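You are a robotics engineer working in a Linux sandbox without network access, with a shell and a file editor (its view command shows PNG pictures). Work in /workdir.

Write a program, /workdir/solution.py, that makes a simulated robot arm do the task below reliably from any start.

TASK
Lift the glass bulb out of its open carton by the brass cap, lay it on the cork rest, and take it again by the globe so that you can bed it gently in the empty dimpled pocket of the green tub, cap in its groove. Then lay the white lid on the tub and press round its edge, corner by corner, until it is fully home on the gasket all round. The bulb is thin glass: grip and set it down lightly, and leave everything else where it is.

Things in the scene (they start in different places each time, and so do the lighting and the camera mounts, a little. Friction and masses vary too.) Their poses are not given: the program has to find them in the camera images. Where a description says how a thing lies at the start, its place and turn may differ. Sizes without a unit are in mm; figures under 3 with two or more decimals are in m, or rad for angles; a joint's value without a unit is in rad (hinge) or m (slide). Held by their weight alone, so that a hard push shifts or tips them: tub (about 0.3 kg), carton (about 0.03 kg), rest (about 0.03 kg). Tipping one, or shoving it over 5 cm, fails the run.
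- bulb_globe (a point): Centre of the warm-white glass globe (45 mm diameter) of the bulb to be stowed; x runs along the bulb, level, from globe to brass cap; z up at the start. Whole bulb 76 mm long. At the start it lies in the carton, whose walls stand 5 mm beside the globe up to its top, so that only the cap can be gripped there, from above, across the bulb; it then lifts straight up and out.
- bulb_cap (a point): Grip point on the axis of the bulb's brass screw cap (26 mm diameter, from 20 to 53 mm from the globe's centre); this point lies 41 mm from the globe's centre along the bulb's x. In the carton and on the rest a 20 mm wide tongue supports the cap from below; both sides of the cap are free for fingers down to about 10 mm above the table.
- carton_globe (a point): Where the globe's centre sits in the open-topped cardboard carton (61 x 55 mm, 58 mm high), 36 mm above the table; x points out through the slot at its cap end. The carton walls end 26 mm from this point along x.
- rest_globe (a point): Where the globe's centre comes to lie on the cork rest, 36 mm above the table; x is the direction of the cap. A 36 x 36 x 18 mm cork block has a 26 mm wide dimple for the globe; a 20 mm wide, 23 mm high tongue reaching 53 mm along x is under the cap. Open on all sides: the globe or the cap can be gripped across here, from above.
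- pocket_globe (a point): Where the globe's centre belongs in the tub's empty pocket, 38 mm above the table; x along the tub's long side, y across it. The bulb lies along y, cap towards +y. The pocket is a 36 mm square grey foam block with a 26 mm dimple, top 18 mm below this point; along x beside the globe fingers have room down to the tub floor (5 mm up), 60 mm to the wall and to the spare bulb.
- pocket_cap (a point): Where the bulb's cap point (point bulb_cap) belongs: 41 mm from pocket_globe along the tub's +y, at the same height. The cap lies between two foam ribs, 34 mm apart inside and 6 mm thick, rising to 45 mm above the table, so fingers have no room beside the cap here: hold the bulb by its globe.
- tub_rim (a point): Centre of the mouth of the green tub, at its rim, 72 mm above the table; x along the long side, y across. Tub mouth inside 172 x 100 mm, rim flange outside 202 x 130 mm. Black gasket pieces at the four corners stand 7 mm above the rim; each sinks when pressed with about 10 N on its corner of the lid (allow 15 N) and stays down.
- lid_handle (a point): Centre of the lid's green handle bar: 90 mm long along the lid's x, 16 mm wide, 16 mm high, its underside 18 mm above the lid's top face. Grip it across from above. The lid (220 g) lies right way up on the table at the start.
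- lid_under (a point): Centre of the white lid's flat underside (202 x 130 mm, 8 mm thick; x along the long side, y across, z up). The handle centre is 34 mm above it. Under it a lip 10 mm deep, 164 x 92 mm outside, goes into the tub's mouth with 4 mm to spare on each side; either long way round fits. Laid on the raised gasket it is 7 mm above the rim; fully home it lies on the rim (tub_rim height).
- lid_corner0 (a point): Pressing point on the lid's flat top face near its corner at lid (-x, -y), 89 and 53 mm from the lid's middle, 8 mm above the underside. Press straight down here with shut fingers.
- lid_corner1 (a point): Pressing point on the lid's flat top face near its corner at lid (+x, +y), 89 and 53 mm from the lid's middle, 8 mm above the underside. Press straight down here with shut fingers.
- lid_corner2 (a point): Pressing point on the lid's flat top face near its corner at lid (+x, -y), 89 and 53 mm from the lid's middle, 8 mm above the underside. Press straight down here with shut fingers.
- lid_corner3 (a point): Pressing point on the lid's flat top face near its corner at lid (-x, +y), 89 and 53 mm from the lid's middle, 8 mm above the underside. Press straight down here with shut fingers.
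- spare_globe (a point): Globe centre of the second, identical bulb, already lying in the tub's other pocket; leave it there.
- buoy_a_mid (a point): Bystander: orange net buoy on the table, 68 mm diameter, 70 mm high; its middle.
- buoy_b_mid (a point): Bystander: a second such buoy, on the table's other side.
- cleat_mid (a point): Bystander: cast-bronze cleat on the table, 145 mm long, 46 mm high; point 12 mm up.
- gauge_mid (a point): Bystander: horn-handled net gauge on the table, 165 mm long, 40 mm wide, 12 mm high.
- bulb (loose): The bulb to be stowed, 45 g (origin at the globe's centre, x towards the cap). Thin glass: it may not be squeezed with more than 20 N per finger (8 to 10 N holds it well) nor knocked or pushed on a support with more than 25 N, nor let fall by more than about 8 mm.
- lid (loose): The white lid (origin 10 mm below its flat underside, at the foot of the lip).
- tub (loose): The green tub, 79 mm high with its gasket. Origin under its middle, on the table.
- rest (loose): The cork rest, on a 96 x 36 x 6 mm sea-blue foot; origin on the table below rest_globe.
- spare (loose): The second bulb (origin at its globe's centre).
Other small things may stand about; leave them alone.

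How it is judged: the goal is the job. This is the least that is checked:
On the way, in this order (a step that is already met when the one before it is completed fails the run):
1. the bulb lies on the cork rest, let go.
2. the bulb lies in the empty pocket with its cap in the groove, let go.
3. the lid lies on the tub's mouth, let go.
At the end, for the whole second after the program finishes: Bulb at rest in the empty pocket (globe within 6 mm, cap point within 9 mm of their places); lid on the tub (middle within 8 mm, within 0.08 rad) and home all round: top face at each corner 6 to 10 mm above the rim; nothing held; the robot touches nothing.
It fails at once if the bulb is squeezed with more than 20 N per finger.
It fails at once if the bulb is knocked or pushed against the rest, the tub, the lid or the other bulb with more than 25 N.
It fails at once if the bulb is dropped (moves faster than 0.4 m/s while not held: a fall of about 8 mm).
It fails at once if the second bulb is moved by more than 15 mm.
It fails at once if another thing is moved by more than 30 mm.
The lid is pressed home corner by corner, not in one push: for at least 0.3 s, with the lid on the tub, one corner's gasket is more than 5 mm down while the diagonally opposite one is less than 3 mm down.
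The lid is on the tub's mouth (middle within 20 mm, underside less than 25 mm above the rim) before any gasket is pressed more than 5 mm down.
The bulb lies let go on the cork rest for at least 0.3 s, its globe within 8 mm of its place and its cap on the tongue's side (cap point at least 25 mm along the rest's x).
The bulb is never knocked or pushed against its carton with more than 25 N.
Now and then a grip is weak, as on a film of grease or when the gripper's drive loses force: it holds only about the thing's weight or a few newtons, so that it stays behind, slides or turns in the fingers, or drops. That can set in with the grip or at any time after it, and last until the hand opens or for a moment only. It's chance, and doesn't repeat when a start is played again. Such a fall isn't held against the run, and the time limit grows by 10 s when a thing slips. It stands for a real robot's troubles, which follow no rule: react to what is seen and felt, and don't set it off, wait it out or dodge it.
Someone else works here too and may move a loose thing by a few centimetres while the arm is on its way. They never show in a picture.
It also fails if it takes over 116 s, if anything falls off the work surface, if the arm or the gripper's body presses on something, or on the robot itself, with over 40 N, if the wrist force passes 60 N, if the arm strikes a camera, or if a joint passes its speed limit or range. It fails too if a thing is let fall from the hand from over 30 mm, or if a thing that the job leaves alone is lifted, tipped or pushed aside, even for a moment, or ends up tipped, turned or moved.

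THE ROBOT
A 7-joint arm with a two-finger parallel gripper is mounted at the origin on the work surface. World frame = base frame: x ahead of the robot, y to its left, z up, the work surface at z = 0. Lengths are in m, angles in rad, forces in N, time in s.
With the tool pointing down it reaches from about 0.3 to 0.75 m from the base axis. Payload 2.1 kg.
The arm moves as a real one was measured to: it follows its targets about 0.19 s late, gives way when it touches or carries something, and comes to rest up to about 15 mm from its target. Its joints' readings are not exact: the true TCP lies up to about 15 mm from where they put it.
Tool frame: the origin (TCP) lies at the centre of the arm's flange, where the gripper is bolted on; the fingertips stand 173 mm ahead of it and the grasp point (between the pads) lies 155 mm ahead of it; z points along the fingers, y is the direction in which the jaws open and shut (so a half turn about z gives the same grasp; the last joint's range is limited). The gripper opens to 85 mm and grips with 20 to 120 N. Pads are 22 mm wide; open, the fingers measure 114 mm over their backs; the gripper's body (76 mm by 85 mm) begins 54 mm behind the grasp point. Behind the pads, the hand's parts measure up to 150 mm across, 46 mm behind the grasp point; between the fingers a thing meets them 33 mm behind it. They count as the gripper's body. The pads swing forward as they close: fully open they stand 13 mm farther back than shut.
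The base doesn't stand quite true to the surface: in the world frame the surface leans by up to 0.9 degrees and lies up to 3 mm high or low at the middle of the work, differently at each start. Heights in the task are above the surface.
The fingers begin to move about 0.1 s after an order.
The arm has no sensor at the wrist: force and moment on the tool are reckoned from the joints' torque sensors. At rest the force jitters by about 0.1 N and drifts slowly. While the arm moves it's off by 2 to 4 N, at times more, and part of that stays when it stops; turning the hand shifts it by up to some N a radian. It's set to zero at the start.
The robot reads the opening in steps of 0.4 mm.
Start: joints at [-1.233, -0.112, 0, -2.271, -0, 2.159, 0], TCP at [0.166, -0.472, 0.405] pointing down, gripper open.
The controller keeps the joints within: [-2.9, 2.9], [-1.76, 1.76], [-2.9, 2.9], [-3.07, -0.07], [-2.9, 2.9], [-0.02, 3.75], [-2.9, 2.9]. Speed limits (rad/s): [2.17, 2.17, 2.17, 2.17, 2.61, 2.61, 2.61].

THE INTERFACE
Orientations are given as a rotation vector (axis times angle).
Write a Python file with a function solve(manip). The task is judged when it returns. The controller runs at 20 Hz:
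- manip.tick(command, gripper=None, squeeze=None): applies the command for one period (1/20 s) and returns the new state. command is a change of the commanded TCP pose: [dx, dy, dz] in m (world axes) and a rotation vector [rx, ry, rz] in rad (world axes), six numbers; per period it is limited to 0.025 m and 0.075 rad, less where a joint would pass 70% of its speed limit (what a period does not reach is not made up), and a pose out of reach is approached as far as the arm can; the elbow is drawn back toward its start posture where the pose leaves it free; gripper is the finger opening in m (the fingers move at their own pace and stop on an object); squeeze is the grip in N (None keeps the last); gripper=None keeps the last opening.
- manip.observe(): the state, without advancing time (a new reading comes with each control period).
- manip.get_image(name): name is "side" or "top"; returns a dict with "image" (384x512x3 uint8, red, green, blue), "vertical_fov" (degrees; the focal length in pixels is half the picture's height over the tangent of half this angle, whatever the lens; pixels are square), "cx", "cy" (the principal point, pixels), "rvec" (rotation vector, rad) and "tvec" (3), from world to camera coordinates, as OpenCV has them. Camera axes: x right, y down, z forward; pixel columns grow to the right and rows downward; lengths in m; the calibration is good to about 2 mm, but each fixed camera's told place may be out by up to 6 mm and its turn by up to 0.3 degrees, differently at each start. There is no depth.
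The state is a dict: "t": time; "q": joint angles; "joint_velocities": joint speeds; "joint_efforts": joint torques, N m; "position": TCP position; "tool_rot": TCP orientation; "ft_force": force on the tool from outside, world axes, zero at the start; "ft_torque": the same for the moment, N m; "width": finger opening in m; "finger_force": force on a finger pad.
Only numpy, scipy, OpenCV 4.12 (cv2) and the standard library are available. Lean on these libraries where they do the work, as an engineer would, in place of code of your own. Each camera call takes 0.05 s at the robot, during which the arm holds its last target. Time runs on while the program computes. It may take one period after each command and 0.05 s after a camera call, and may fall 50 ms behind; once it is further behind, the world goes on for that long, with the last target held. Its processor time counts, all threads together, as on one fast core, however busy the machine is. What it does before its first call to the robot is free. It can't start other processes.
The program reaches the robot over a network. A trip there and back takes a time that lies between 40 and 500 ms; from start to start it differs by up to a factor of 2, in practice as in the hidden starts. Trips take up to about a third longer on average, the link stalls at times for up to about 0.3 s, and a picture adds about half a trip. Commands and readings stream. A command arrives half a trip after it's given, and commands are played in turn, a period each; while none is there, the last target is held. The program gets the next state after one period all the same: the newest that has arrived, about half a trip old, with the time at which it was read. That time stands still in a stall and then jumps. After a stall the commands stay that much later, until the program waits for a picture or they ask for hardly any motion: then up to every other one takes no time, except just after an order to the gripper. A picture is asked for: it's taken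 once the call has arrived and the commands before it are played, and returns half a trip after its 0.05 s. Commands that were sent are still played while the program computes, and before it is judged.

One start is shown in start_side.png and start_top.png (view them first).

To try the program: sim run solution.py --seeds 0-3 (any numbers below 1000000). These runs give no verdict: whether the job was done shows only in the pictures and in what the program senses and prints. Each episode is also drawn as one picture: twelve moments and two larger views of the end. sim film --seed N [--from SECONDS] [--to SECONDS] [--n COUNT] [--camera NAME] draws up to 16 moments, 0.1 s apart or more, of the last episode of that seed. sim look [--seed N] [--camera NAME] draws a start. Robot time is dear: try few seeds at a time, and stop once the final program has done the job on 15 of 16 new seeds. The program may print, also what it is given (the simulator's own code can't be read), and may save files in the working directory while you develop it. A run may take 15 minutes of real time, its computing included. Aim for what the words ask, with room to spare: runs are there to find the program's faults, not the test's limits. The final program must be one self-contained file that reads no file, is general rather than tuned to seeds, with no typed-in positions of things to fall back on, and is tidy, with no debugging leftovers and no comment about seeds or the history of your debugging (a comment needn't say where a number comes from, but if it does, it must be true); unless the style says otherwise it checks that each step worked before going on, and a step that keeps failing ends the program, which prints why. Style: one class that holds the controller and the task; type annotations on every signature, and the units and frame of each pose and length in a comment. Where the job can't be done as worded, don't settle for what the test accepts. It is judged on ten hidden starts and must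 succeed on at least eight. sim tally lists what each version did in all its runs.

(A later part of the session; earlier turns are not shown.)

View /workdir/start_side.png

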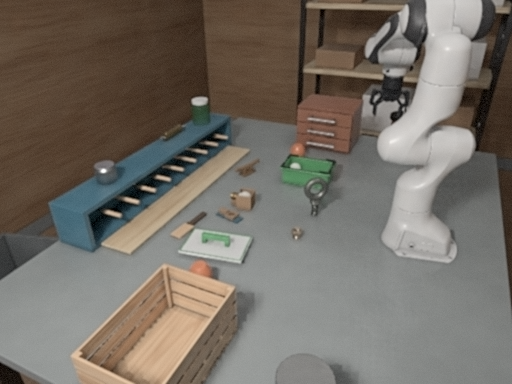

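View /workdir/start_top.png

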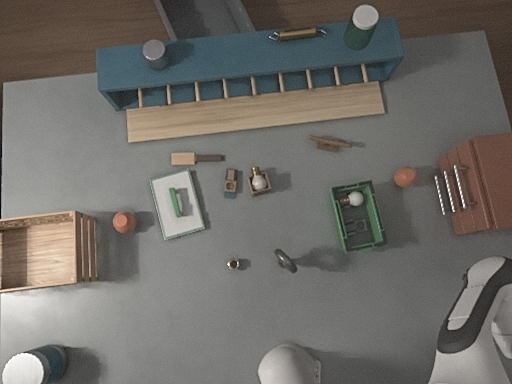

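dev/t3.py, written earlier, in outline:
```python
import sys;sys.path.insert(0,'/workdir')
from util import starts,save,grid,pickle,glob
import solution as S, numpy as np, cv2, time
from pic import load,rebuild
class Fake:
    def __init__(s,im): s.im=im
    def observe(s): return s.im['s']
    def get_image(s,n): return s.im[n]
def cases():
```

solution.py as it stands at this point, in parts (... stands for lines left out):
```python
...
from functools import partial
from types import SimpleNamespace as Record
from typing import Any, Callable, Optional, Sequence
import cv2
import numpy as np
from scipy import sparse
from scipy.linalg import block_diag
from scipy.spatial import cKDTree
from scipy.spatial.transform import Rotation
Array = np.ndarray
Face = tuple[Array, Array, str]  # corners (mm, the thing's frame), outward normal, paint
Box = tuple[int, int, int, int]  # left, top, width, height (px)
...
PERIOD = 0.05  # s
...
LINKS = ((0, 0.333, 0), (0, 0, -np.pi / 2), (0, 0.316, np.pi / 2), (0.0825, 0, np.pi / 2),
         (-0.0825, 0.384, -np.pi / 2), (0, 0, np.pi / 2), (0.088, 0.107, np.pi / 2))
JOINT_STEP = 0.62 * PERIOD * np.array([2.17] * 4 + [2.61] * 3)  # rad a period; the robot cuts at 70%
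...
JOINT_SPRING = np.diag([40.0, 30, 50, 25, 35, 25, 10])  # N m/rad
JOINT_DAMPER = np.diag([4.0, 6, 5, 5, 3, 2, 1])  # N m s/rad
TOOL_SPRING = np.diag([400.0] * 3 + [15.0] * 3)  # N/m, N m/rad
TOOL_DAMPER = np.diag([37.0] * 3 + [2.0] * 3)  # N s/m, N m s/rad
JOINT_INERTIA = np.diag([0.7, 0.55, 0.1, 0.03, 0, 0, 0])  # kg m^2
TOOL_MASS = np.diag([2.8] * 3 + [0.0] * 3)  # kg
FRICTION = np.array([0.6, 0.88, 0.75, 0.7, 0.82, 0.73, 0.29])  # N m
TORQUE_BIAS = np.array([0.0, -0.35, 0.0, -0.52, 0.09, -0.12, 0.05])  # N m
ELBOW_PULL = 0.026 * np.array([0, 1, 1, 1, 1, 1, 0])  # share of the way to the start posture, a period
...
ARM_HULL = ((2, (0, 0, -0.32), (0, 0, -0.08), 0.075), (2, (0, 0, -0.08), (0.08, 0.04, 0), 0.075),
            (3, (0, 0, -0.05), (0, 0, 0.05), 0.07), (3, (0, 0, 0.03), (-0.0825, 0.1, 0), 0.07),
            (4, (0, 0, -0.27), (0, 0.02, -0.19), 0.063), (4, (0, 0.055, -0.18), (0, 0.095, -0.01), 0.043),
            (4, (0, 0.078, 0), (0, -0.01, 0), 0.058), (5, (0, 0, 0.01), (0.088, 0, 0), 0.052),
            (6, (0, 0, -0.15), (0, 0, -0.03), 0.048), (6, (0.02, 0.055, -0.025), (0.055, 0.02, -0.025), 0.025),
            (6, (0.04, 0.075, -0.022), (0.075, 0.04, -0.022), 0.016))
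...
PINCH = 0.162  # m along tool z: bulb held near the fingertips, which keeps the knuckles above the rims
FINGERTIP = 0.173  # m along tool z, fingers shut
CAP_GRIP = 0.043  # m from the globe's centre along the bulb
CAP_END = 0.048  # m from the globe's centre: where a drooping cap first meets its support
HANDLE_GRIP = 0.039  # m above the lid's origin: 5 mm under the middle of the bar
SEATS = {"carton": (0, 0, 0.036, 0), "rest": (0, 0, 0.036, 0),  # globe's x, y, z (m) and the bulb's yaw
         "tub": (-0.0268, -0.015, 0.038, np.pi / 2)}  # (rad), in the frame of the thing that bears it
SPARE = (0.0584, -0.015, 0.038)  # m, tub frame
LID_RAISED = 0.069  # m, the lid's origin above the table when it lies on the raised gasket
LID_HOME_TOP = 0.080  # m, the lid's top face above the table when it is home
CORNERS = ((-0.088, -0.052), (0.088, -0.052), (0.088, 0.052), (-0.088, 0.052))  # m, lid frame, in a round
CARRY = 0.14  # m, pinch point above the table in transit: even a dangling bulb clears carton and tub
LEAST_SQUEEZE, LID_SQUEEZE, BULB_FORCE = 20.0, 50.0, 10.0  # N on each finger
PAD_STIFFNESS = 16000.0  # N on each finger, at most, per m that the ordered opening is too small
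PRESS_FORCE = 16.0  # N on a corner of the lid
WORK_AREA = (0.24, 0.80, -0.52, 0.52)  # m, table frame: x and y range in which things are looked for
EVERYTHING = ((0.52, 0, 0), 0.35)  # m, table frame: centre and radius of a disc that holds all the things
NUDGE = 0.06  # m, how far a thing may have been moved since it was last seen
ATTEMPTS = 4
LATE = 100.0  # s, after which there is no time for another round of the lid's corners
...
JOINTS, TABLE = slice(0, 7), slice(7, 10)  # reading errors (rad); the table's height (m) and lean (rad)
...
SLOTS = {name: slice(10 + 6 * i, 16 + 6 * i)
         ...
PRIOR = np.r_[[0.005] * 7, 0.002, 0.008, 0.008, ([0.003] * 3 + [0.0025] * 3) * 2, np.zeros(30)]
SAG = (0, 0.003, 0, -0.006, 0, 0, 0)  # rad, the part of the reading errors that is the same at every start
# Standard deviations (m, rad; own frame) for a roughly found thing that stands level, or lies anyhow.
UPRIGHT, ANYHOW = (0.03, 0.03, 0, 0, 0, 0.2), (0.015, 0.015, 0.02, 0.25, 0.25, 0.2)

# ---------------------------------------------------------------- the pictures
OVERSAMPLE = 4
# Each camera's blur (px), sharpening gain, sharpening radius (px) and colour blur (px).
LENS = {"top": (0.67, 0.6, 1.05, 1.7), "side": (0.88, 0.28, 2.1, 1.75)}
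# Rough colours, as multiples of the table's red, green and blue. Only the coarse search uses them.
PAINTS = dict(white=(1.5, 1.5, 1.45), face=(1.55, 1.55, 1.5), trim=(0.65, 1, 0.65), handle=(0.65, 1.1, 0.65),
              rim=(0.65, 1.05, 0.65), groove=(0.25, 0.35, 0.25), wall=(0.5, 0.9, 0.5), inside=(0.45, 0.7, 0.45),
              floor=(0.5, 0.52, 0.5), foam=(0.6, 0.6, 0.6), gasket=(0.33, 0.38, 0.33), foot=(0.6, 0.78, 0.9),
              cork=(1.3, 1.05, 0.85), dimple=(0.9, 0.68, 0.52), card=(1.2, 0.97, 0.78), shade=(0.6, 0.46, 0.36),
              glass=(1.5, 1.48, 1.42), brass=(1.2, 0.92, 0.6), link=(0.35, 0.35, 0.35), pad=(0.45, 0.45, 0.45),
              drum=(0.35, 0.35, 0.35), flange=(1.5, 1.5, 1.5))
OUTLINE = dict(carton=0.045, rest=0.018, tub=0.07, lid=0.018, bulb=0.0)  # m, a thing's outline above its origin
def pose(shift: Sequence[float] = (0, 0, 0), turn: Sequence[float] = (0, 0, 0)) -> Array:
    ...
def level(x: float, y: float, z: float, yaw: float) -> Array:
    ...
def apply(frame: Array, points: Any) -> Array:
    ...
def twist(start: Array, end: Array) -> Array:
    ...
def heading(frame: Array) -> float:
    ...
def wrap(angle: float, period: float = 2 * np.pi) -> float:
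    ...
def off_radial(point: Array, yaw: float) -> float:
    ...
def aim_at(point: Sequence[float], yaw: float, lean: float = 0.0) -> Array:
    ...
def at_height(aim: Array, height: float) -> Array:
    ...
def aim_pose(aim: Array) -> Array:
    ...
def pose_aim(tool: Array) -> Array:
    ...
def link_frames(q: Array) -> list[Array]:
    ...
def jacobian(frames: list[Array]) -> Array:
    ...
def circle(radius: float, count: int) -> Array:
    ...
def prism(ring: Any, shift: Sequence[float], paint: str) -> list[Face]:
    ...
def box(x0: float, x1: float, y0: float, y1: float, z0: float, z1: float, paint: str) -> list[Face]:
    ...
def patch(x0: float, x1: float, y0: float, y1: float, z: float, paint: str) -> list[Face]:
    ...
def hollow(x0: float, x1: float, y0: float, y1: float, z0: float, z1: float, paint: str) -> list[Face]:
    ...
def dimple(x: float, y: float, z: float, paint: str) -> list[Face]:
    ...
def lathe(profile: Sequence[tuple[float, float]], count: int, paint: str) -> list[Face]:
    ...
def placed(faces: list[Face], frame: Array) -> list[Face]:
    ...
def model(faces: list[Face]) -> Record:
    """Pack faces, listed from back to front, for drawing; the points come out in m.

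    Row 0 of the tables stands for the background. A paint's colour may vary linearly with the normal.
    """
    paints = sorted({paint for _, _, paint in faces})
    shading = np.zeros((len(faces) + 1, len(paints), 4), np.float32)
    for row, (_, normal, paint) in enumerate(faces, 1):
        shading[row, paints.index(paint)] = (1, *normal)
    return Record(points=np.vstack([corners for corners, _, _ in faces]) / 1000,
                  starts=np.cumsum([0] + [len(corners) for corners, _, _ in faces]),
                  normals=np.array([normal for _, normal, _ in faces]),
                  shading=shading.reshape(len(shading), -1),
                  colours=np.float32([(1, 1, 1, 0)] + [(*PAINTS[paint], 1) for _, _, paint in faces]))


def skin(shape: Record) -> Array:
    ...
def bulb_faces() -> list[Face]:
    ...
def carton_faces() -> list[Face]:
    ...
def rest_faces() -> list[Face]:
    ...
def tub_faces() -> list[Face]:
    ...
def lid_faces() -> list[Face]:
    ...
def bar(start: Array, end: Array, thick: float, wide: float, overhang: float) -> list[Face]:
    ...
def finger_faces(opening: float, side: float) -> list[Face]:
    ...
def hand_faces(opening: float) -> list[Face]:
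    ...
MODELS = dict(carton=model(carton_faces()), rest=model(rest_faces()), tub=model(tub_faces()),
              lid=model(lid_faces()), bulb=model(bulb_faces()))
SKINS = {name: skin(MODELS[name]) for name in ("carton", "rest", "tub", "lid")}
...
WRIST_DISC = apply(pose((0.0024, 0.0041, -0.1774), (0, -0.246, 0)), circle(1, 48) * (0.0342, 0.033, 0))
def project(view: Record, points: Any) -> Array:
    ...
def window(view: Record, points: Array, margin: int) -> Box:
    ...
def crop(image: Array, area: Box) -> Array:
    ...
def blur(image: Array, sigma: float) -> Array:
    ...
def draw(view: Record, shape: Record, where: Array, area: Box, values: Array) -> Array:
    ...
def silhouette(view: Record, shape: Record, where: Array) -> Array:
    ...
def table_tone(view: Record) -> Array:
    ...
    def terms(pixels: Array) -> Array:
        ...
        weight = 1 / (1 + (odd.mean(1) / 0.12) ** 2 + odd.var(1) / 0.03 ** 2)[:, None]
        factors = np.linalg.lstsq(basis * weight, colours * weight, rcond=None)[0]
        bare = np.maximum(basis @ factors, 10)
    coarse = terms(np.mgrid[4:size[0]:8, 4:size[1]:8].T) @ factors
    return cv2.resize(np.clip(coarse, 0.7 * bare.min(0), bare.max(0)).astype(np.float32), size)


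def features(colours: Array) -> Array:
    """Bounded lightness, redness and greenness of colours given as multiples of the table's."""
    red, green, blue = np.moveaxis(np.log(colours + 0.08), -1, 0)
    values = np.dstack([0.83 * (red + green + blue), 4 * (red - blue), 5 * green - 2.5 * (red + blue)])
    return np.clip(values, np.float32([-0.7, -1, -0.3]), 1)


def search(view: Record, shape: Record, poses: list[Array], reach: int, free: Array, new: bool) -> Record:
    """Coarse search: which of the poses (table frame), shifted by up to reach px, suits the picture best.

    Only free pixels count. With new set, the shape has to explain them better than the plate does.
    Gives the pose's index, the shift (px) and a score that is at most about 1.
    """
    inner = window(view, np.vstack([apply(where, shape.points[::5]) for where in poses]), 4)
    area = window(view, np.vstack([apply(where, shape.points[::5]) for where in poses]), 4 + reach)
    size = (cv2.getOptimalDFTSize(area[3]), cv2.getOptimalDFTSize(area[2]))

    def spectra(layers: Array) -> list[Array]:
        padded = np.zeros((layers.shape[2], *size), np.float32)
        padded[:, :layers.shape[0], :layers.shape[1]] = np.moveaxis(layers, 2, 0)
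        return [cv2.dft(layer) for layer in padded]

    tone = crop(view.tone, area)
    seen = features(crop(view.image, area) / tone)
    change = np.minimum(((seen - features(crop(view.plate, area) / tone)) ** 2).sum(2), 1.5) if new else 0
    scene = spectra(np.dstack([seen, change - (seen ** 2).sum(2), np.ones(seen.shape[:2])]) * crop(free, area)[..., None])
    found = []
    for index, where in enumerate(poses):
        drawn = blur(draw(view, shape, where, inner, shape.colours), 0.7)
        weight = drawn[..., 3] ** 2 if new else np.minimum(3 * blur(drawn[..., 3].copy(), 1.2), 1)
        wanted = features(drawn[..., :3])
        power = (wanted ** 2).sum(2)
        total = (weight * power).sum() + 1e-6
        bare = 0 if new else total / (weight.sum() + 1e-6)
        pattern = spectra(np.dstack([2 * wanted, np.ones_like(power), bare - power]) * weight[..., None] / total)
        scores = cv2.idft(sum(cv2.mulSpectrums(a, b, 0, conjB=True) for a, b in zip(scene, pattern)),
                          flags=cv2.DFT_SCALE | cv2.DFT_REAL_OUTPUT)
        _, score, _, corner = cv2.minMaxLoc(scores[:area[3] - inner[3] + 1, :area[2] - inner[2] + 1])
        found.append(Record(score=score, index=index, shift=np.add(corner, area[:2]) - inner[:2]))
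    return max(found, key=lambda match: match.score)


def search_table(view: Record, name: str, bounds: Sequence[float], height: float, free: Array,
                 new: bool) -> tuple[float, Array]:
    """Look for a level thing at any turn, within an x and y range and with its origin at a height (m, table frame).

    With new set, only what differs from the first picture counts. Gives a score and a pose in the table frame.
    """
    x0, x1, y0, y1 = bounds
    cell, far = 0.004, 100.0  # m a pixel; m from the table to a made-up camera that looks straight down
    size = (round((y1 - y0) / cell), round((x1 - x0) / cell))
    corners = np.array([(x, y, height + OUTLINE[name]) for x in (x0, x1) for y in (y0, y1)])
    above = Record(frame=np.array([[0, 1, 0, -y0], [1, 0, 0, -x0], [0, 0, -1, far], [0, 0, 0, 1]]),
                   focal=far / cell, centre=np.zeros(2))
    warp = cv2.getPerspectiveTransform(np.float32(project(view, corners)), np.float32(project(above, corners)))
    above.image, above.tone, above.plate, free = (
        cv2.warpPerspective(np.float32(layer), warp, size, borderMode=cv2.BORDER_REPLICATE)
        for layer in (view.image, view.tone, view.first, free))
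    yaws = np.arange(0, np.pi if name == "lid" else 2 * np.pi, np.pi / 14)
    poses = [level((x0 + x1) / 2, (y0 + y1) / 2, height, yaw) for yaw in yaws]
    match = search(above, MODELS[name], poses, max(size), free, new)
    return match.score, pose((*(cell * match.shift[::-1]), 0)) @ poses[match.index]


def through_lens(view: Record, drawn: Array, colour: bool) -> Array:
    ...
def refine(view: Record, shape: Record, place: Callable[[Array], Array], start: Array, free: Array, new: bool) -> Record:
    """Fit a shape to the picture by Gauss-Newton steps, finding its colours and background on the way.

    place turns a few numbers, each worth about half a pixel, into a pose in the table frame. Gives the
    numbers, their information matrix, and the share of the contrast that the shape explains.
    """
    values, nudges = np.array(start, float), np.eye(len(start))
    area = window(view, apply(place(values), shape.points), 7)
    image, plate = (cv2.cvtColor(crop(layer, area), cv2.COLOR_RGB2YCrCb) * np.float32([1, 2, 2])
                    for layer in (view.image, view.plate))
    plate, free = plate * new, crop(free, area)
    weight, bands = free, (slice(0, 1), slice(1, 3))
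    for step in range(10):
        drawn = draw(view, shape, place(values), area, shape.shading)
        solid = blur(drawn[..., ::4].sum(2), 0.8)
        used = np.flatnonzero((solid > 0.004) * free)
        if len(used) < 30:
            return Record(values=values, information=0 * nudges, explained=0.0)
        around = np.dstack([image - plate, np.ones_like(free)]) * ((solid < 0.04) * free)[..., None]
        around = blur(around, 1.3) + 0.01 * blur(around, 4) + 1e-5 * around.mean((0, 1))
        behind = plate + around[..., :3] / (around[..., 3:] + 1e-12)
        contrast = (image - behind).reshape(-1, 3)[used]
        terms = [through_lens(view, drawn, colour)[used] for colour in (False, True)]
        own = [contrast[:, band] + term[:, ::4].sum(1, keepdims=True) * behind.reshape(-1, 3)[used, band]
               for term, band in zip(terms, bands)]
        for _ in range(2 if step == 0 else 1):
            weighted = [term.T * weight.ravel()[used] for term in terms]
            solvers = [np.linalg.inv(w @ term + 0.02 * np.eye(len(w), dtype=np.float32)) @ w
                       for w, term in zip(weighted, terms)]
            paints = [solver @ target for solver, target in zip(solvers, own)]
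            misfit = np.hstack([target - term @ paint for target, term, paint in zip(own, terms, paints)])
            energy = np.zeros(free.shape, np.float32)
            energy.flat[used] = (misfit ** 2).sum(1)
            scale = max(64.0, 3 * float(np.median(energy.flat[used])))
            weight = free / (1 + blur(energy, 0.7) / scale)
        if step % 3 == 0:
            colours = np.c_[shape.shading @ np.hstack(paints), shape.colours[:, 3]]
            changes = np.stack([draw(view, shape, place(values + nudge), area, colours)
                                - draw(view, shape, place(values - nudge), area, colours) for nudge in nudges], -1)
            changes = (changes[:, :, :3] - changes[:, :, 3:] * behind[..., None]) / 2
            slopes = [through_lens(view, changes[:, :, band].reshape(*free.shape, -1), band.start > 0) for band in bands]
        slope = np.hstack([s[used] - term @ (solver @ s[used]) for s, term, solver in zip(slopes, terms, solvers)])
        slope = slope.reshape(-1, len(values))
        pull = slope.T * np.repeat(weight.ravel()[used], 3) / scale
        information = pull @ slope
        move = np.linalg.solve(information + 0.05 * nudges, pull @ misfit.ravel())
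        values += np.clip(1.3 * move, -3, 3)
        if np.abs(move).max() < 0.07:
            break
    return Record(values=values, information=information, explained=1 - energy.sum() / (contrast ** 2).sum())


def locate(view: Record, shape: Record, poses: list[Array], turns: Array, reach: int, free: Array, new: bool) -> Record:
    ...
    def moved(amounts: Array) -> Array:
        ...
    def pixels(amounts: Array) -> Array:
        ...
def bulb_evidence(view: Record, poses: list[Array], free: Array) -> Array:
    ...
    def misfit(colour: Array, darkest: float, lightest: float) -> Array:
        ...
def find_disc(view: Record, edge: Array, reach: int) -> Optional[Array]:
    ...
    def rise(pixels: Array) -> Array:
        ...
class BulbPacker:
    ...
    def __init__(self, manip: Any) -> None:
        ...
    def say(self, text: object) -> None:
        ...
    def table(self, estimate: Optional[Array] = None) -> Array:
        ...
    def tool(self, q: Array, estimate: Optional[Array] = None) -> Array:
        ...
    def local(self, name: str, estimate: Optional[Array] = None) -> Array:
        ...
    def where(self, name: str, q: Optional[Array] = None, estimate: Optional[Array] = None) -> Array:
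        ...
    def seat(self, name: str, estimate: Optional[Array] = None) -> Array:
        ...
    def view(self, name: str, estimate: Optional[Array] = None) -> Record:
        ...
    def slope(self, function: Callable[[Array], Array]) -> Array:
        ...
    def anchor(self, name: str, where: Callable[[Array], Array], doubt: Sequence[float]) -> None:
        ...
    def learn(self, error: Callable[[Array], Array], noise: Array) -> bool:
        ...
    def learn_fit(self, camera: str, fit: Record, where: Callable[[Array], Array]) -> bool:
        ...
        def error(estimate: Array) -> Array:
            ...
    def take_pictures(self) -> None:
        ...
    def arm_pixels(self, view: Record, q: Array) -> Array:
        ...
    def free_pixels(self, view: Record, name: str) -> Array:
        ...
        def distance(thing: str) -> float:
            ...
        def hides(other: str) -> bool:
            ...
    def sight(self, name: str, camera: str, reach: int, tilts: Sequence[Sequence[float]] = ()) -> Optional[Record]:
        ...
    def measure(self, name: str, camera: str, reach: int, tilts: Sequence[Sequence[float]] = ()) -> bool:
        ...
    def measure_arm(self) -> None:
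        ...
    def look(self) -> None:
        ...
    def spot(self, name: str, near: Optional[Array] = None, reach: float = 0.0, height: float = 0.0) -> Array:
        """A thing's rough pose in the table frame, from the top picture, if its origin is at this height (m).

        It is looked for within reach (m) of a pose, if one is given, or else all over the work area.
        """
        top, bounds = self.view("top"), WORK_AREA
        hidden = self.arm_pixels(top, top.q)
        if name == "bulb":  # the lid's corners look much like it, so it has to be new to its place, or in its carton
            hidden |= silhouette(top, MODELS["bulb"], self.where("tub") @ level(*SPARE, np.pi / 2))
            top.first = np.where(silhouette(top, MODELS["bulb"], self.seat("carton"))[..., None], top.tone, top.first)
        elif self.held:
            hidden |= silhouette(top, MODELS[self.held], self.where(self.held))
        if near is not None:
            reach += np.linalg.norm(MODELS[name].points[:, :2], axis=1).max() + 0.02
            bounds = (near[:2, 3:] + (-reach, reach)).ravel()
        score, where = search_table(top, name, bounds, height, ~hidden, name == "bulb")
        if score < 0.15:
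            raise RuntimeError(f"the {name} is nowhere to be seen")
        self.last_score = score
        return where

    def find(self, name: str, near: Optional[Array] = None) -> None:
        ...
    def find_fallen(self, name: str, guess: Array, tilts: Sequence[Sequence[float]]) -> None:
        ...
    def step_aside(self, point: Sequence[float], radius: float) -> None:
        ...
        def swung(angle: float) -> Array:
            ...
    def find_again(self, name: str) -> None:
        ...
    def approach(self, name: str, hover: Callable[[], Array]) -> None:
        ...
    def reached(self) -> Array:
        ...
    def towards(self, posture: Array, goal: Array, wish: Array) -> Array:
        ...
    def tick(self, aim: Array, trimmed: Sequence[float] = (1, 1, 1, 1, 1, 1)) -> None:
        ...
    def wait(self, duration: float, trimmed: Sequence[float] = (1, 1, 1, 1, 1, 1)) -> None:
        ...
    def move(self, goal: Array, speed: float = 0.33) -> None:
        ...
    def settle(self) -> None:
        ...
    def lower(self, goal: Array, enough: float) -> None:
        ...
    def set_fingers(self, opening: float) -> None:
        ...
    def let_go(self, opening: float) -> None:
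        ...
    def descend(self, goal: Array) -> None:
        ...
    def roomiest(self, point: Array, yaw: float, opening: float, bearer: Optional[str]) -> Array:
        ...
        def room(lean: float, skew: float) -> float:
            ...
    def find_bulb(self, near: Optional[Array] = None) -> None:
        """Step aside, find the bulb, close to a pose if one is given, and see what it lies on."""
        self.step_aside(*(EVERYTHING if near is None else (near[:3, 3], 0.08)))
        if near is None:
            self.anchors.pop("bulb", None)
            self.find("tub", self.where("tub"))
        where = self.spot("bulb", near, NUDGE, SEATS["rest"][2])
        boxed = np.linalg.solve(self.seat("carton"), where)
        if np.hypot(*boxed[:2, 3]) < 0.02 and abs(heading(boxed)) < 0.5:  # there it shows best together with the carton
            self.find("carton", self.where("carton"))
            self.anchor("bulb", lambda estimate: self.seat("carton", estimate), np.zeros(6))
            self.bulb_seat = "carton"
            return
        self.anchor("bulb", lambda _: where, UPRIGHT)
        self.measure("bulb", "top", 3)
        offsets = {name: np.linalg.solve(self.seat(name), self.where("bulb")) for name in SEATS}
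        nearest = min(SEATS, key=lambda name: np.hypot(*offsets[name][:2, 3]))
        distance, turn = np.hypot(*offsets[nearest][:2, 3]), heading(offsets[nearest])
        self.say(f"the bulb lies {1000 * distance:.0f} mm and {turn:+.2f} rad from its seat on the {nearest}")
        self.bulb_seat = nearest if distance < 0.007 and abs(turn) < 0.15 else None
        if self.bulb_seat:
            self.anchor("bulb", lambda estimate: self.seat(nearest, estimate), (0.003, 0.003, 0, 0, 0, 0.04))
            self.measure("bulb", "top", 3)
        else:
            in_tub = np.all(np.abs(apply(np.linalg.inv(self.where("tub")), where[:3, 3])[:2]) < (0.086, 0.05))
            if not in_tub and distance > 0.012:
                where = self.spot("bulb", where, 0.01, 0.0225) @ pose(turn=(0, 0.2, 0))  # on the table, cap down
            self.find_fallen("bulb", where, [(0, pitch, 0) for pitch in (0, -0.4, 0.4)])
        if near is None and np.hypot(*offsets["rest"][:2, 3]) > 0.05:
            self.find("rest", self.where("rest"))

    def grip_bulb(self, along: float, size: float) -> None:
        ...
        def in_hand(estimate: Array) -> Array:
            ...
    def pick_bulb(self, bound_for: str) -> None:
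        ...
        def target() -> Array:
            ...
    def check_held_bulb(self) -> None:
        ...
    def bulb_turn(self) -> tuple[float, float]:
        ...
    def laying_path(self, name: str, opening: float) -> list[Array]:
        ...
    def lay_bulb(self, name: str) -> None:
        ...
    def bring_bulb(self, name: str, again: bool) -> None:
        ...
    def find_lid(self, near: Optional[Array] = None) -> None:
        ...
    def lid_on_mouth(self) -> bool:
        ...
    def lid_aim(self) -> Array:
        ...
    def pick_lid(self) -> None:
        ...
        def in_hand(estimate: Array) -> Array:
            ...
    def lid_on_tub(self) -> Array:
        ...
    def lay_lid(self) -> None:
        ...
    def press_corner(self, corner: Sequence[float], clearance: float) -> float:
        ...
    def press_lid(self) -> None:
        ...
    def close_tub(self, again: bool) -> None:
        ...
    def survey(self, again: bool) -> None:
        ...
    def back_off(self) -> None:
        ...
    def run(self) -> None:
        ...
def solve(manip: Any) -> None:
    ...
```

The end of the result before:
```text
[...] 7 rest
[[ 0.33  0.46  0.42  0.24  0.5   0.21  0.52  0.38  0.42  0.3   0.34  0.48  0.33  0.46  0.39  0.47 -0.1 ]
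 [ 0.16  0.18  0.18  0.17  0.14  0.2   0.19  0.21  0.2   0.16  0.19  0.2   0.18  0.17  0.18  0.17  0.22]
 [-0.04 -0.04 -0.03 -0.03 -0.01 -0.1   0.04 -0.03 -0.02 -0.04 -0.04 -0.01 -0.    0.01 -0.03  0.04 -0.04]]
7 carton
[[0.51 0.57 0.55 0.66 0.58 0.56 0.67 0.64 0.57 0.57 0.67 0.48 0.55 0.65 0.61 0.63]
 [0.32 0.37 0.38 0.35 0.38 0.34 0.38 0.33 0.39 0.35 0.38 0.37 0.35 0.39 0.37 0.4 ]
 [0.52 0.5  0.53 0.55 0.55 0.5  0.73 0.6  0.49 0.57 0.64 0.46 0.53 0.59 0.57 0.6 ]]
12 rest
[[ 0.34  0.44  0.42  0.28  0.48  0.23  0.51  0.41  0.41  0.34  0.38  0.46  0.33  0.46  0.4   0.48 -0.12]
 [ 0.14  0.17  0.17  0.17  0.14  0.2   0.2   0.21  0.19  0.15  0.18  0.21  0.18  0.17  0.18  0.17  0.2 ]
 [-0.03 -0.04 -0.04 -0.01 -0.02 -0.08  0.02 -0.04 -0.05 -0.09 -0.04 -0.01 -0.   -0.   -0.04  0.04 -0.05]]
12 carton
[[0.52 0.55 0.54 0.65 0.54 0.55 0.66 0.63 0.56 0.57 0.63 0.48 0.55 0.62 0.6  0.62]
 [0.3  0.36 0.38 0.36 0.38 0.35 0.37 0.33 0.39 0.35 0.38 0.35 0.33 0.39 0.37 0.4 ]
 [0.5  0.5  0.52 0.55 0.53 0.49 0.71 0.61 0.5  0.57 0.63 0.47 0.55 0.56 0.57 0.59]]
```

```bash
cd /workdir/dev; export OMP_NUM_THREADS=1; cat > t4.py <<'EOF'
from t3 import *
C=pickle.load(open('cases.pkl','rb'))
L=load('b_3066');snap=[e[3] for e in L['ev'] if e[1]=='say'][0];b=rebuild(L,snap);b.held=None;b.anchors.pop('bulb');C.append(('sh',b))
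rows=[]
for name in('rest','carton'):
  A=[];B=[]
  for n,b in [C[i] for i in(0,1,3,5,6,9,12,16)]:
    v=b.view('top');T=b.where(name);c=S.project(v,S.apply(T,(.012,0,.02))).round().astype(int);area=(c[0]-22,c[1]-22,44,44)
    im=S.crop(v.image,area)/S.crop(v.tone,area);d=S.blur(S.draw(v,S.MODELS[name],T,area,S.MODELS[name].colours),.7)[...,:3]
    f=lambda x:cv2.resize(np.clip(x*150,0,255).astype(np.uint8),None,fx=5,fy=5,interpolation=cv2.INTER_CUBIC);A.append(f(im));B.append(f(d))
  rows+=A+B
save('/tmp/a.png',grid(rows,8))
EOF
python t4.py
```

View /tmp/a.png

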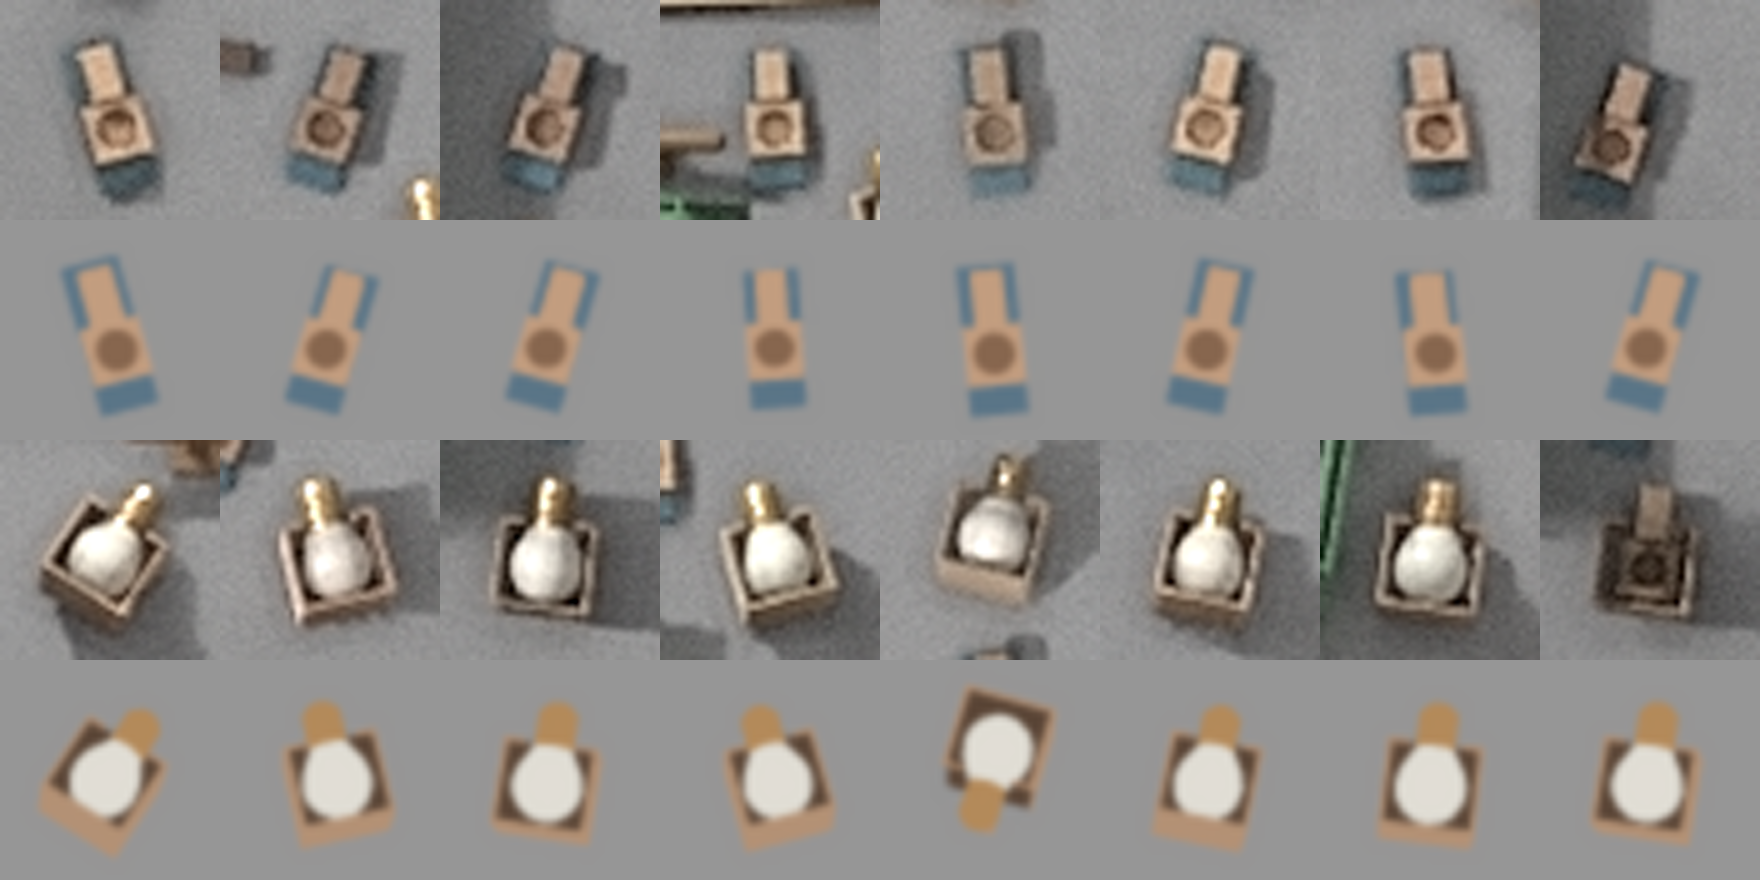

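```bash
cd /workdir/dev; export OMP_NUM_THREADS=1; cat > t5.py <<'EOF'
from t3 import *
C=pickle.load(open('cases.pkl','rb'))
b=C[6][1];v=b.view('top');T=b.where('carton')@S.level(0,0,0,np.pi);b.anchor('carton',lambda _:T,S.UPRIGHT)
for c in('top','top','side'): print(b.measure('carton',c,5))
pickle.dump(C,open('cases_ok.pkl','wb'))
for name,faces in(('rest',S.rest_faces()),('carton',S.carton_faces()),('tub',S.tub_faces()),('lid',S.lid_faces())):
  keys=sorted({(p,int(n[2]>.5)) for _,n,p in faces});val=np.zeros((len(faces)+1,len(keys)+1),np.float32);val[0,-1]=1
  for i,(_,n,p) in enumerate(faces): val[i+1,keys.index((p,int(n[2]>.5)))]=1
  for cam in('top','side'):
    A=[];B=[]
    for n,b in C:
        v=b.view(cam);T=b.where(name);area=S.window(v,S.apply(T,S.MODELS[name].points),3);d=S.blur(S.draw(v,S.MODELS[name],T,area,val),.7).reshape(-1,len(keys)+1)
        m=(S.crop(b.free_pixels(v,name),area).ravel()>0)&(d[:,-1]<.9);A.append(d[m]);B.append((S.crop(v.image,area)/S.crop(v.tone,area)).reshape(-1,3)[m])
    A=np.vstack(A);B=np.vstack(B);x=np.linalg.solve(A.T@A+3*np.eye(A.shape[1]),A.T@B)
    print(name,cam,'; '.join('%s%s %s'%(*k,c) for k,c,w in zip(keys+[('bg','')],x,A.sum(0)) if w>150))
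EOF
python t5.py
```

```text
True
True
True
rest top cork0 [0.48 0.41 0.35]; cork1 [1.28 1.11 0.97]; dimple1 [0.84 0.66 0.53]; foot0 [0.57 0.72 0.81]; foot1 [0.55 0.61 0.63]; bg [0.78 0.75 0.74]
rest side cork0 [1.   0.87 0.77]; cork1 [1.27 1.08 0.94]; dimple1 [0.99 0.81 0.68]; foot0 [0.65 0.68 0.7 ]; foot1 [0.59 0.69 0.73]; bg [0.99 0.98 0.97]
carton top brass0 [0.32 0.19 0.05]; brass1 [1.34 1.17 0.93]; card0 [0.65 0.56 0.48]; card1 [1.34 1.21 1.11]; glass0 [1.04 0.95 0.87]; glass1 [1.51 1.45 1.37]; shade0 [0.41 0.33 0.25]; shade1 [0.24 0.16 0.1 ]; bg [0.82 0.78 0.74]
carton side brass0 [1.2  1.   0.76]; brass1 [1.27 1.11 0.91]; card0 [1.02 0.86 0.72]; card1 [1.3  1.18 1.04]; glass1 [1.61 1.53 1.44]; shade0 [0.97 0.86 0.75]; bg [0.87 0.84 0.81]
tub top brass0 [0.31 0.24 0.11]; brass1 [1.01 0.89 0.69]; floor1 [0.49 0.52 0.5 ]; foam0 [0.28 0.29 0.26]; foam1 [0.69 0.69 0.68]; gasket0 [0.11 0.18 0.11]; gasket1 [0.32 0.37 0.32]; glass0 [1.   1.01 0.94]; glass1 [1.5  1.49 1.4 ]; groove1 [-0.1   0.02 -0.08]; inside0 [0.47 0.63 0.48]; rim0 [0.09 0.09 0.11]; rim1 [0.93 1.08 0.93]; bg [0.8  0.82 0.8 ]
tub side floor1 [0.5  0.57 0.52]; foam1 [0.83 0.91 0.84]; gasket0 [0.3  0.43 0.31]; gasket1 [0.63 0.67 0.59]; glass0 [0.99 1.01 0.93]; glass1 [1.58 1.57 1.49]; groove1 [0.37 0.59 0.37]; inside0 [0.62 0.92 0.65]; rim0 [0.73 1.   0.78]; rim1 [0.93 1.08 0.91]; wall0 [0.63 0.9  0.66]; bg [0.88 0.87 0.83]
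lid top face1 [1.49 1.47 1.42]; handle0 [0.62 0.74 0.61]; handle1 [0.81 1.04 0.81]; trim1 [1.   1.07 0.97]; white0 [1.38 1.37 1.33]; white1 [1.42 1.39 1.38]; bg [0.59 0.62 0.59]
lid side face1 [1.44 1.41 1.37]; handle0 [0.82 1.02 0.82]; handle1 [0.92 1.13 0.92]; trim1 [1.13 1.17 1.09]; white0 [1.28 1.27 1.23]; white1 [0.66 0.73 0.72]; bg [0.8  0.81 0.78]
```

```bash
cd /workdir && cp solution.py dev/sol_v2.py && python - <<'EOF'
s=open('solution.py').read()
def rep(a,b,n=1):
    global s
    assert s.count(a)>=1,a
    s=s.replace(a,b,n)
def between(a,b,new):
    global s
    i=s.index(a);j=s.index(b,i) if b else len(s);s=s[:i]+new+s[j:]
between("# Rough colours, as","OUTLINE =",'''# Rough colours of level faces, as multiples of the table's red, green and blue; upright ones are darker.
PAINTS = dict(white=(1.8, 1.8, 1.72), face=(1.47, 1.45, 1.4), trim=(1, 1.1, 0.98), handle=(0.85, 1.1, 0.85),
              rim=(0.85, 1.08, 0.85), groove=(0.25, 0.35, 0.25), wall=(0.92, 1.35, 0.95), inside=(0.75, 1.1, 0.78),
              floor=(0.5, 0.53, 0.5), foam=(0.68, 0.69, 0.67), gasket=(0.33, 0.38, 0.33), foot=(0.52, 0.65, 0.72),
              cork=(1.28, 1.08, 0.92), dimple=(0.88, 0.7, 0.57), card=(1.3, 1.13, 0.98), shade=(0.5, 0.4, 0.3),
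              glass=(1.62, 1.56, 1.48), brass=(1.4, 1.17, 0.85), link=(0.5, 0.5, 0.5), pad=(0.6, 0.6, 0.6),
              drum=(0.5, 0.5, 0.5), flange=(2, 2, 2))
''')
rep('''    return Record(points=np.vstack([corners''','''    colours = [(*np.multiply(PAINTS[paint], 0.65 + 0.35 * abs(normal[2])), 1) for _, normal, paint in faces]
    return Record(points=np.vstack([corners''')
rep("np.float32([(1, 1, 1, 0)] + [(*PAINTS[paint], 1) for _, _, paint in faces]))","np.float32([(1, 1, 1, 0)] + colours))")
between("def features(","def search_table(",'''def features(colours: Array) -> Array:
    """Lightness, redness and greenness of colours given as multiples of the table's."""
    red, green, blue = np.moveaxis(np.log(colours + 0.25), -1, 0)
    return np.dstack([0.8 * (red + green + blue) - 0.54, 6 * (red - blue), 8 * green - 4 * (red + blue)])


def search(view: Record, shape: Record, poses: list[Array], reach: int, free: Array, new: bool) -> Record:
    """Coarse search: which of the poses (table frame), shifted by up to reach px, suits the picture best.

    Only free pixels count. The score, at most about 1, is a correlation that disregards how much light falls
    on the place; with new set, it is how much better the shape explains the picture than the plate does.
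    Gives the score, the pose's index and the shift (px).
    """
    points = np.vstack([apply(where, shape.points[::5]) for where in poses])
    inner, area = window(view, points, 4), window(view, points, 4 + reach)
    size = (cv2.getOptimalDFTSize(area[3]), cv2.getOptimalDFTSize(area[2]))

    def spectra(layers: Array) -> list[Array]:
        padded = np.zeros((layers.shape[2], *size), np.float32)
        padded[:, :layers.shape[0], :layers.shape[1]] = np.moveaxis(layers, 2, 0)
        return [cv2.dft(layer) for layer in padded]

    def correlate(scene: list[Array], pattern: list[Array]) -> Array:
        product = sum(cv2.mulSpectrums(a, b, 0, conjB=True) for a, b in zip(scene, pattern))
        return cv2.idft(product, flags=cv2.DFT_SCALE | cv2.DFT_REAL_OUTPUT)[:area[3] - inner[3] + 1, :area[2] - inner[2] + 1]

    tone = crop(view.tone, area)
    seen = features(crop(view.image, area) / tone)
    energy = (seen ** 2).sum(2)
    if new:
        energy -= np.minimum(((seen - features(crop(view.plate, area) / tone)) ** 2).sum(2), 2.5)
    scene = spectra(np.dstack([seen, energy, np.ones_like(energy)]) * crop(free, area)[..., None])
    found = []
    for index, where in enumerate(poses):
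        drawn = blur(draw(view, shape, where, inner, shape.colours), 0.7)
        wanted = features(drawn[..., :3])
        weight = drawn[..., 3:] ** 2 if new else np.minimum(3 * blur(drawn[..., 3:].copy(), 1.2), 1)
        weight /= weight.sum() + 1e-6
        wanted[..., 0] -= 0 if new else (wanted[..., :1] * weight).sum()
        power = (wanted ** 2).sum(2, keepdims=True)
        total = (weight * power).sum() + 1e-6
        if new:
            scores = correlate(scene, spectra(np.dstack([2 * wanted, -np.ones_like(power), -power]) * weight)) / total
        else:
            *pattern, cover = spectra(np.dstack([wanted * weight, weight]))
            spread = correlate(scene[3:], [cover]) - correlate(scene, [cover]) ** 2
            scores = correlate(scene, pattern) / np.sqrt(total * (np.abs(spread) + 0.1 * total))
        _, score, _, corner = cv2.minMaxLoc(scores)
        found.append(Record(score=score, index=index, shift=np.add(corner, area[:2]) - inner[:2]))
    return max(found, key=lambda match: match.score)


''')
open('solution.py','w').write(s)
EOF
cd dev; cat > t6.py <<'EOF'
from t3 import *
C=pickle.load(open('cases_ok.pkl','rb'))
L=load('b_3066');snap=[e[3] for e in L['ev'] if e[1]=='say'][0];b=rebuild(L,snap);b.held=None;b.anchors.pop('bulb');t=b.view('top')
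w=S.search_table(t,'rest',(.48,.68,-.02,.16),0,~b.arm_pixels(t,t.q),False)[1];print(w[:3,3]);b.anchor('rest',lambda _:w,S.UPRIGHT);C.append(('sh',b))
os=S.search
for name in('rest','carton','tub','lid'):
    R=[]
    for n,b in C:
        if n=='sh' and name!='rest': continue
        v=b.view('top');free=~b.arm_pixels(v,v.q);T=b.where(name);r=.09 if name in('rest','carton') else .17;bd=(T[:2,3:]+(-r,r)).ravel()
        def sub(near):
            def f(v,sh,poses,*a): 
                k=[i for i,p in enumerate(poses) if (abs(S.wrap(S.heading(p)-S.heading(T),np.pi if name=='lid' else 2*np.pi))<.5)==near];m=os(v,sh,[poses[i] for i in k],*a);m.index=k[m.index];return m
            S.search=f;s=S.search_table(v,name,bd,0,free,False)[0];S.search=os;return s
        s1=S.search_table(v,name,S.WORK_AREA,0,free&~S.silhouette(v,S.MODELS[name],T),False)[0];R.append((sub(True),s1,sub(False)))
    print(name);print(np.array(R).T)
EOF
OMP_NUM_THREADS=1 python t6.py
```

```text
[0.56 0.07 0.  ]
rest
[[0.81 0.8  0.82 0.77 0.81 0.77 0.81 0.79 0.8  0.79 0.79 0.83 0.8  0.8  0.79 0.81 0.19]
 [0.63 0.64 0.63 0.61 0.62 0.63 0.62 0.62 0.63 0.63 0.63 0.62 0.63 0.62 0.62 0.62 0.61]
 [0.68 0.63 0.65 0.64 0.64 0.64 0.63 0.64 0.64 0.65 0.64 0.64 0.66 0.62 0.64 0.64 0.18]]
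carton
[[0.82 0.84 0.81 0.82 0.81 0.83 0.82 0.83 0.8  0.81 0.84 0.81 0.82 0.84 0.83 0.84]
 [0.71 0.69 0.7  0.68 0.7  0.71 0.7  0.71 0.71 0.7  0.7  0.71 0.69 0.69 0.71 0.7 ]
 [0.74 0.72 0.73 0.66 0.7  0.73 0.75 0.71 0.65 0.75 0.72 0.73 0.69 0.68 0.68 0.7 ]]
tub
[[0.75 0.72 0.71 0.76 0.71 0.72 0.72 0.7  0.71 0.7  0.7  0.72 0.74 0.68 0.71 0.69]
 [0.38 0.32 0.26 0.37 0.3  0.32 0.29 0.36 0.32 0.37 0.28 0.31 0.33 0.3  0.34 0.27]
 [0.59 0.54 0.5  0.54 0.53 0.5  0.52 0.51 0.49 0.49 0.52 0.55 0.51 0.44 0.49 0.5 ]]
lid
[[0.82 0.78 0.69 0.79 0.74 0.8  0.77 0.8  0.77 0.8  0.72 0.78 0.75 0.76 0.73 0.73]
 [0.36 0.36 0.34 0.41 0.36 0.36 0.38 0.37 0.36 0.36 0.35 0.36 0.36 0.32 0.36 0.36]
 [0.49 0.43 0.37 0.47 0.42 0.4  0.46 0.48 0.42 0.46 0.36 0.45 0.45 0.43 0.42 0.34]]
```

```bash
cd /workdir/dev; cat > t6.py <<'EOF'
from t3 import *
C=pickle.load(open('cases_ok.pkl','rb'))
L=load('b_3066');snap=[e[3] for e in L['ev'] if e[1]=='say'][0];b=rebuild(L,snap);b.held=None;b.anchors.pop('bulb')
b.find('rest',b.where('rest'));print(b.last_score,b.where('rest')[:3,3]);C.append(('sh',b))
for name in('rest','carton'):
    R=[]
    for n,b in C:
        if n=='sh' and name!='rest': continue
        v=b.view('top');free=~b.arm_pixels(v,v.q);T=b.where(name)
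        for o in ('tub','lid','carton'):
            if o!=name: free&=~S.silhouette(v,S.MODELS[o],b.where(o))
        s1=S.search_table(v,name,S.WORK_AREA,0,free&~S.silhouette(v,S.MODELS[name],T),False)[0]
        sc=[S.search(v,S.MODELS[name],[T@S.level(0,0,0,a) for a in A],8,free,False).score for A in([.1],np.arange(.6,5.7,.22))]
        R.append((sc[0],s1,sc[1]))
    print(name);print(np.array(R).T)
EOF
OMP_NUM_THREADS=1 python t6.py
```

```text
0.7425182461738586 [0.53 0.12 0.  ]
rest
[[0.82 0.81 0.81 0.77 0.79 0.78 0.78 0.78 0.79 0.78 0.77 0.8  0.82 0.79 0.78 0.79 0.75]
 [0.64 0.64 0.64 0.61 0.62 0.63 0.62 0.62 0.63 0.63 0.63 0.62 0.63 0.62 0.62 0.62 0.61]
 [0.67 0.62 0.64 0.63 0.62 0.64 0.62 0.62 0.62 0.65 0.63 0.64 0.66 0.62 0.63 0.64 0.61]]
carton
[[0.85 0.84 0.84 0.83 0.81 0.83 0.81 0.81 0.78 0.86 0.87 0.83 0.83 0.84 0.83 0.86]
 [0.71 0.69 0.7  0.68 0.7  0.71 0.7  0.71 0.71 0.7  0.7  0.71 0.69 0.69 0.71 0.7 ]
 [0.7  0.69 0.7  0.65 0.68 0.68 0.72 0.69 0.63 0.71 0.7  0.69 0.66 0.65 0.65 0.68]]
```

```bash
cd /workdir && python - <<'EOF'
s=open('solution.py').read()
def rep(a,b,n=1):
    global s
    assert s.count(a)>=1,a
    s=s.replace(a,b,n)
rep('''    above.image, above.tone, above.plate, free = (
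        cv2.warpPerspective(np.float32(layer), warp, size, borderMode=cv2.BORDER_REPLICATE)
        for layer in (view.image, view.tone, view.first, free))
''','''    above.image, above.tone, above.plate, above.free = (
        cv2.warpPerspective(np.float32(layer), warp, size, borderMode=cv2.BORDER_REPLICATE)
        for layer in (view.image, view.tone, view.plate, free))
''')
rep('''    match = search(above, MODELS[name], poses, max(size), free, new)
    return match.score, pose((*(cell * match.shift[::-1]), 0)) @ poses[match.index]
''','''    match = search(above, MODELS[name], poses, max(size), above.free, new)
    # The turn is chosen again in the real picture, where the thing's sides show.
    poses = [pose((*(cell * match.shift[::-1]), 0)) @ where for where in poses]
    match = search(view, MODELS[name], poses, 8, free, new)
    where = poses[match.index]
    rates = project(view, where[:3, 3] + 0.01 * np.eye(3)[:2]) - project(view, where[:3, 3])
    return match.score, pose((*(0.01 * np.linalg.solve(rates.T, match.shift)), 0)) @ where
''')
rep("With new set, only what differs from the first picture counts. Gives a score and a pose in the table frame.","Gives the search's score and the thing's pose in the table frame.")
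rep("top.first = np.where(","top.plate = np.where(")
rep('if score < 0.15:','if score < (0.15 if name == "bulb" else 0.4):')
open('solution.py','w').write(s)
EOF
cd dev; cat > t7.py <<'EOF'
from t3 import *
import copy,inspect
C=pickle.load(open('cases_ok.pkl','rb'));D=[]
for n,b in C: D.append((b,b.where('tub')@S.level(*S.SPARE,np.pi/2)))
for n in('b_9268','b_2761','b_7786'):
    L=load(n);seen=set()
    for t,k,v,snap in L['ev']:
        if k=='say' and 'from its seat' in v[0]:
            b=rebuild(L,snap);D.append((b,b.seat(v[0].split()[-1])))
print(len(D))
def test(tag):
    rng=np.random.default_rng(0);E=[]
    for b,T in D:
      for r in range(2):
        w=T@S.level(*rng.normal(0,.002,2),0,rng.normal(0,.08));b.held=None;b.anchor('bulb',lambda _:w,S.UPRIGHT);f=b.sight('bulb','top',3)
        o=np.linalg.solve(T,f.pose);E.append((*o[:2,3]*1e3,S.heading(o)*100,f.explained))
    E=np.array(E);print(tag,'tub',E[:32].mean(0),E[:32].std(0),'laid',E[32:].mean(0),E[32:].std(0),'max',abs(E).max(0)[:3])
src=inspect.getsource(S.refine)
def variant(*pairs):
    s=src
    for a,c in pairs: assert a in s,a;s=s.replace(a,c)
    exec(s,S.__dict__)
test('base')
variant(('range(10)','range(25)'));test('it25')
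for sc in(256,1024): variant(('max(64.0','max(%d.'%sc));test('scale%d'%sc)
for r in(.5,3): variant(('0.02 * np.eye(len(w), dtype=np.float32)','np.diag(np.float32([.02,%g,%g,.02]*(len(w)//4)))'%(r,r)));test('ridge%g'%r)
variant(('np.float32([1, 2, 2])','np.float32([1, 4, 4])'));test('chroma')
variant(('range(10)','range(1)'),('1.3 * move','0*move'));test('coarse')
EOF
OMP_NUM_THREADS=1 python t7.py
```

```text
23
base tub [ 0.96  0.25 -2.54  0.97] [0.46 0.64 3.43 0.01] laid [ 1.17 -1.49  0.38  0.93] [0.97 0.72 9.07 0.05] max [ 2.53  3.15 22.46]
it25 tub [ 0.96  0.24 -2.55  0.97] [0.47 0.64 3.39 0.01] laid [ 1.17 -1.49  0.38  0.93] [0.97 0.72 9.07 0.05] max [ 2.53  3.15 22.46]
scale256 tub [ 0.93  0.25 -2.41  0.97] [0.45 0.62 3.62 0.01] laid [ 1.2  -1.45  0.3   0.93] [0.94 0.51 8.21 0.04] max [ 2.52  2.46 16.3 ]
scale1024 tub [ 0.95  0.22 -2.67  0.97] [0.53 0.62 3.92 0.01] laid [ 1.15 -1.48  1.91  0.94] [0.86 0.49 8.54 0.05] max [ 2.43  2.36 15.89]
ridge0.5 tub [ 0.97  0.23 -2.31  0.97] [0.46 0.61 3.01 0.01] laid [ 1.19 -1.43 -0.9   0.89] [0.92 0.67 8.64 0.12] max [ 2.49  3.19 21.79]
ridge3 tub [ 1.08  0.21 -1.61  0.96] [0.48 0.56 3.37 0.01] laid [ 1.26 -1.43  3.7   0.88] [0.88 0.51 7.51 0.13] max [ 2.63  2.19 16.06]
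chroma tub [ 0.93  0.22 -2.46  0.97] [0.46 0.63 3.62 0.01] laid [ 1.17 -1.45  0.33  0.94] [0.99 0.72 9.07 0.04] max [ 2.57  3.05 21.06]
coarse tub [ 3.63 -0.7   2.87  0.94] [1.06 1.99 6.52 0.02] laid [ 2.77 -1.27  1.99  0.89] [1.78 2.56 6.46 0.06] max [ 5.96  4.96 15.68]
```

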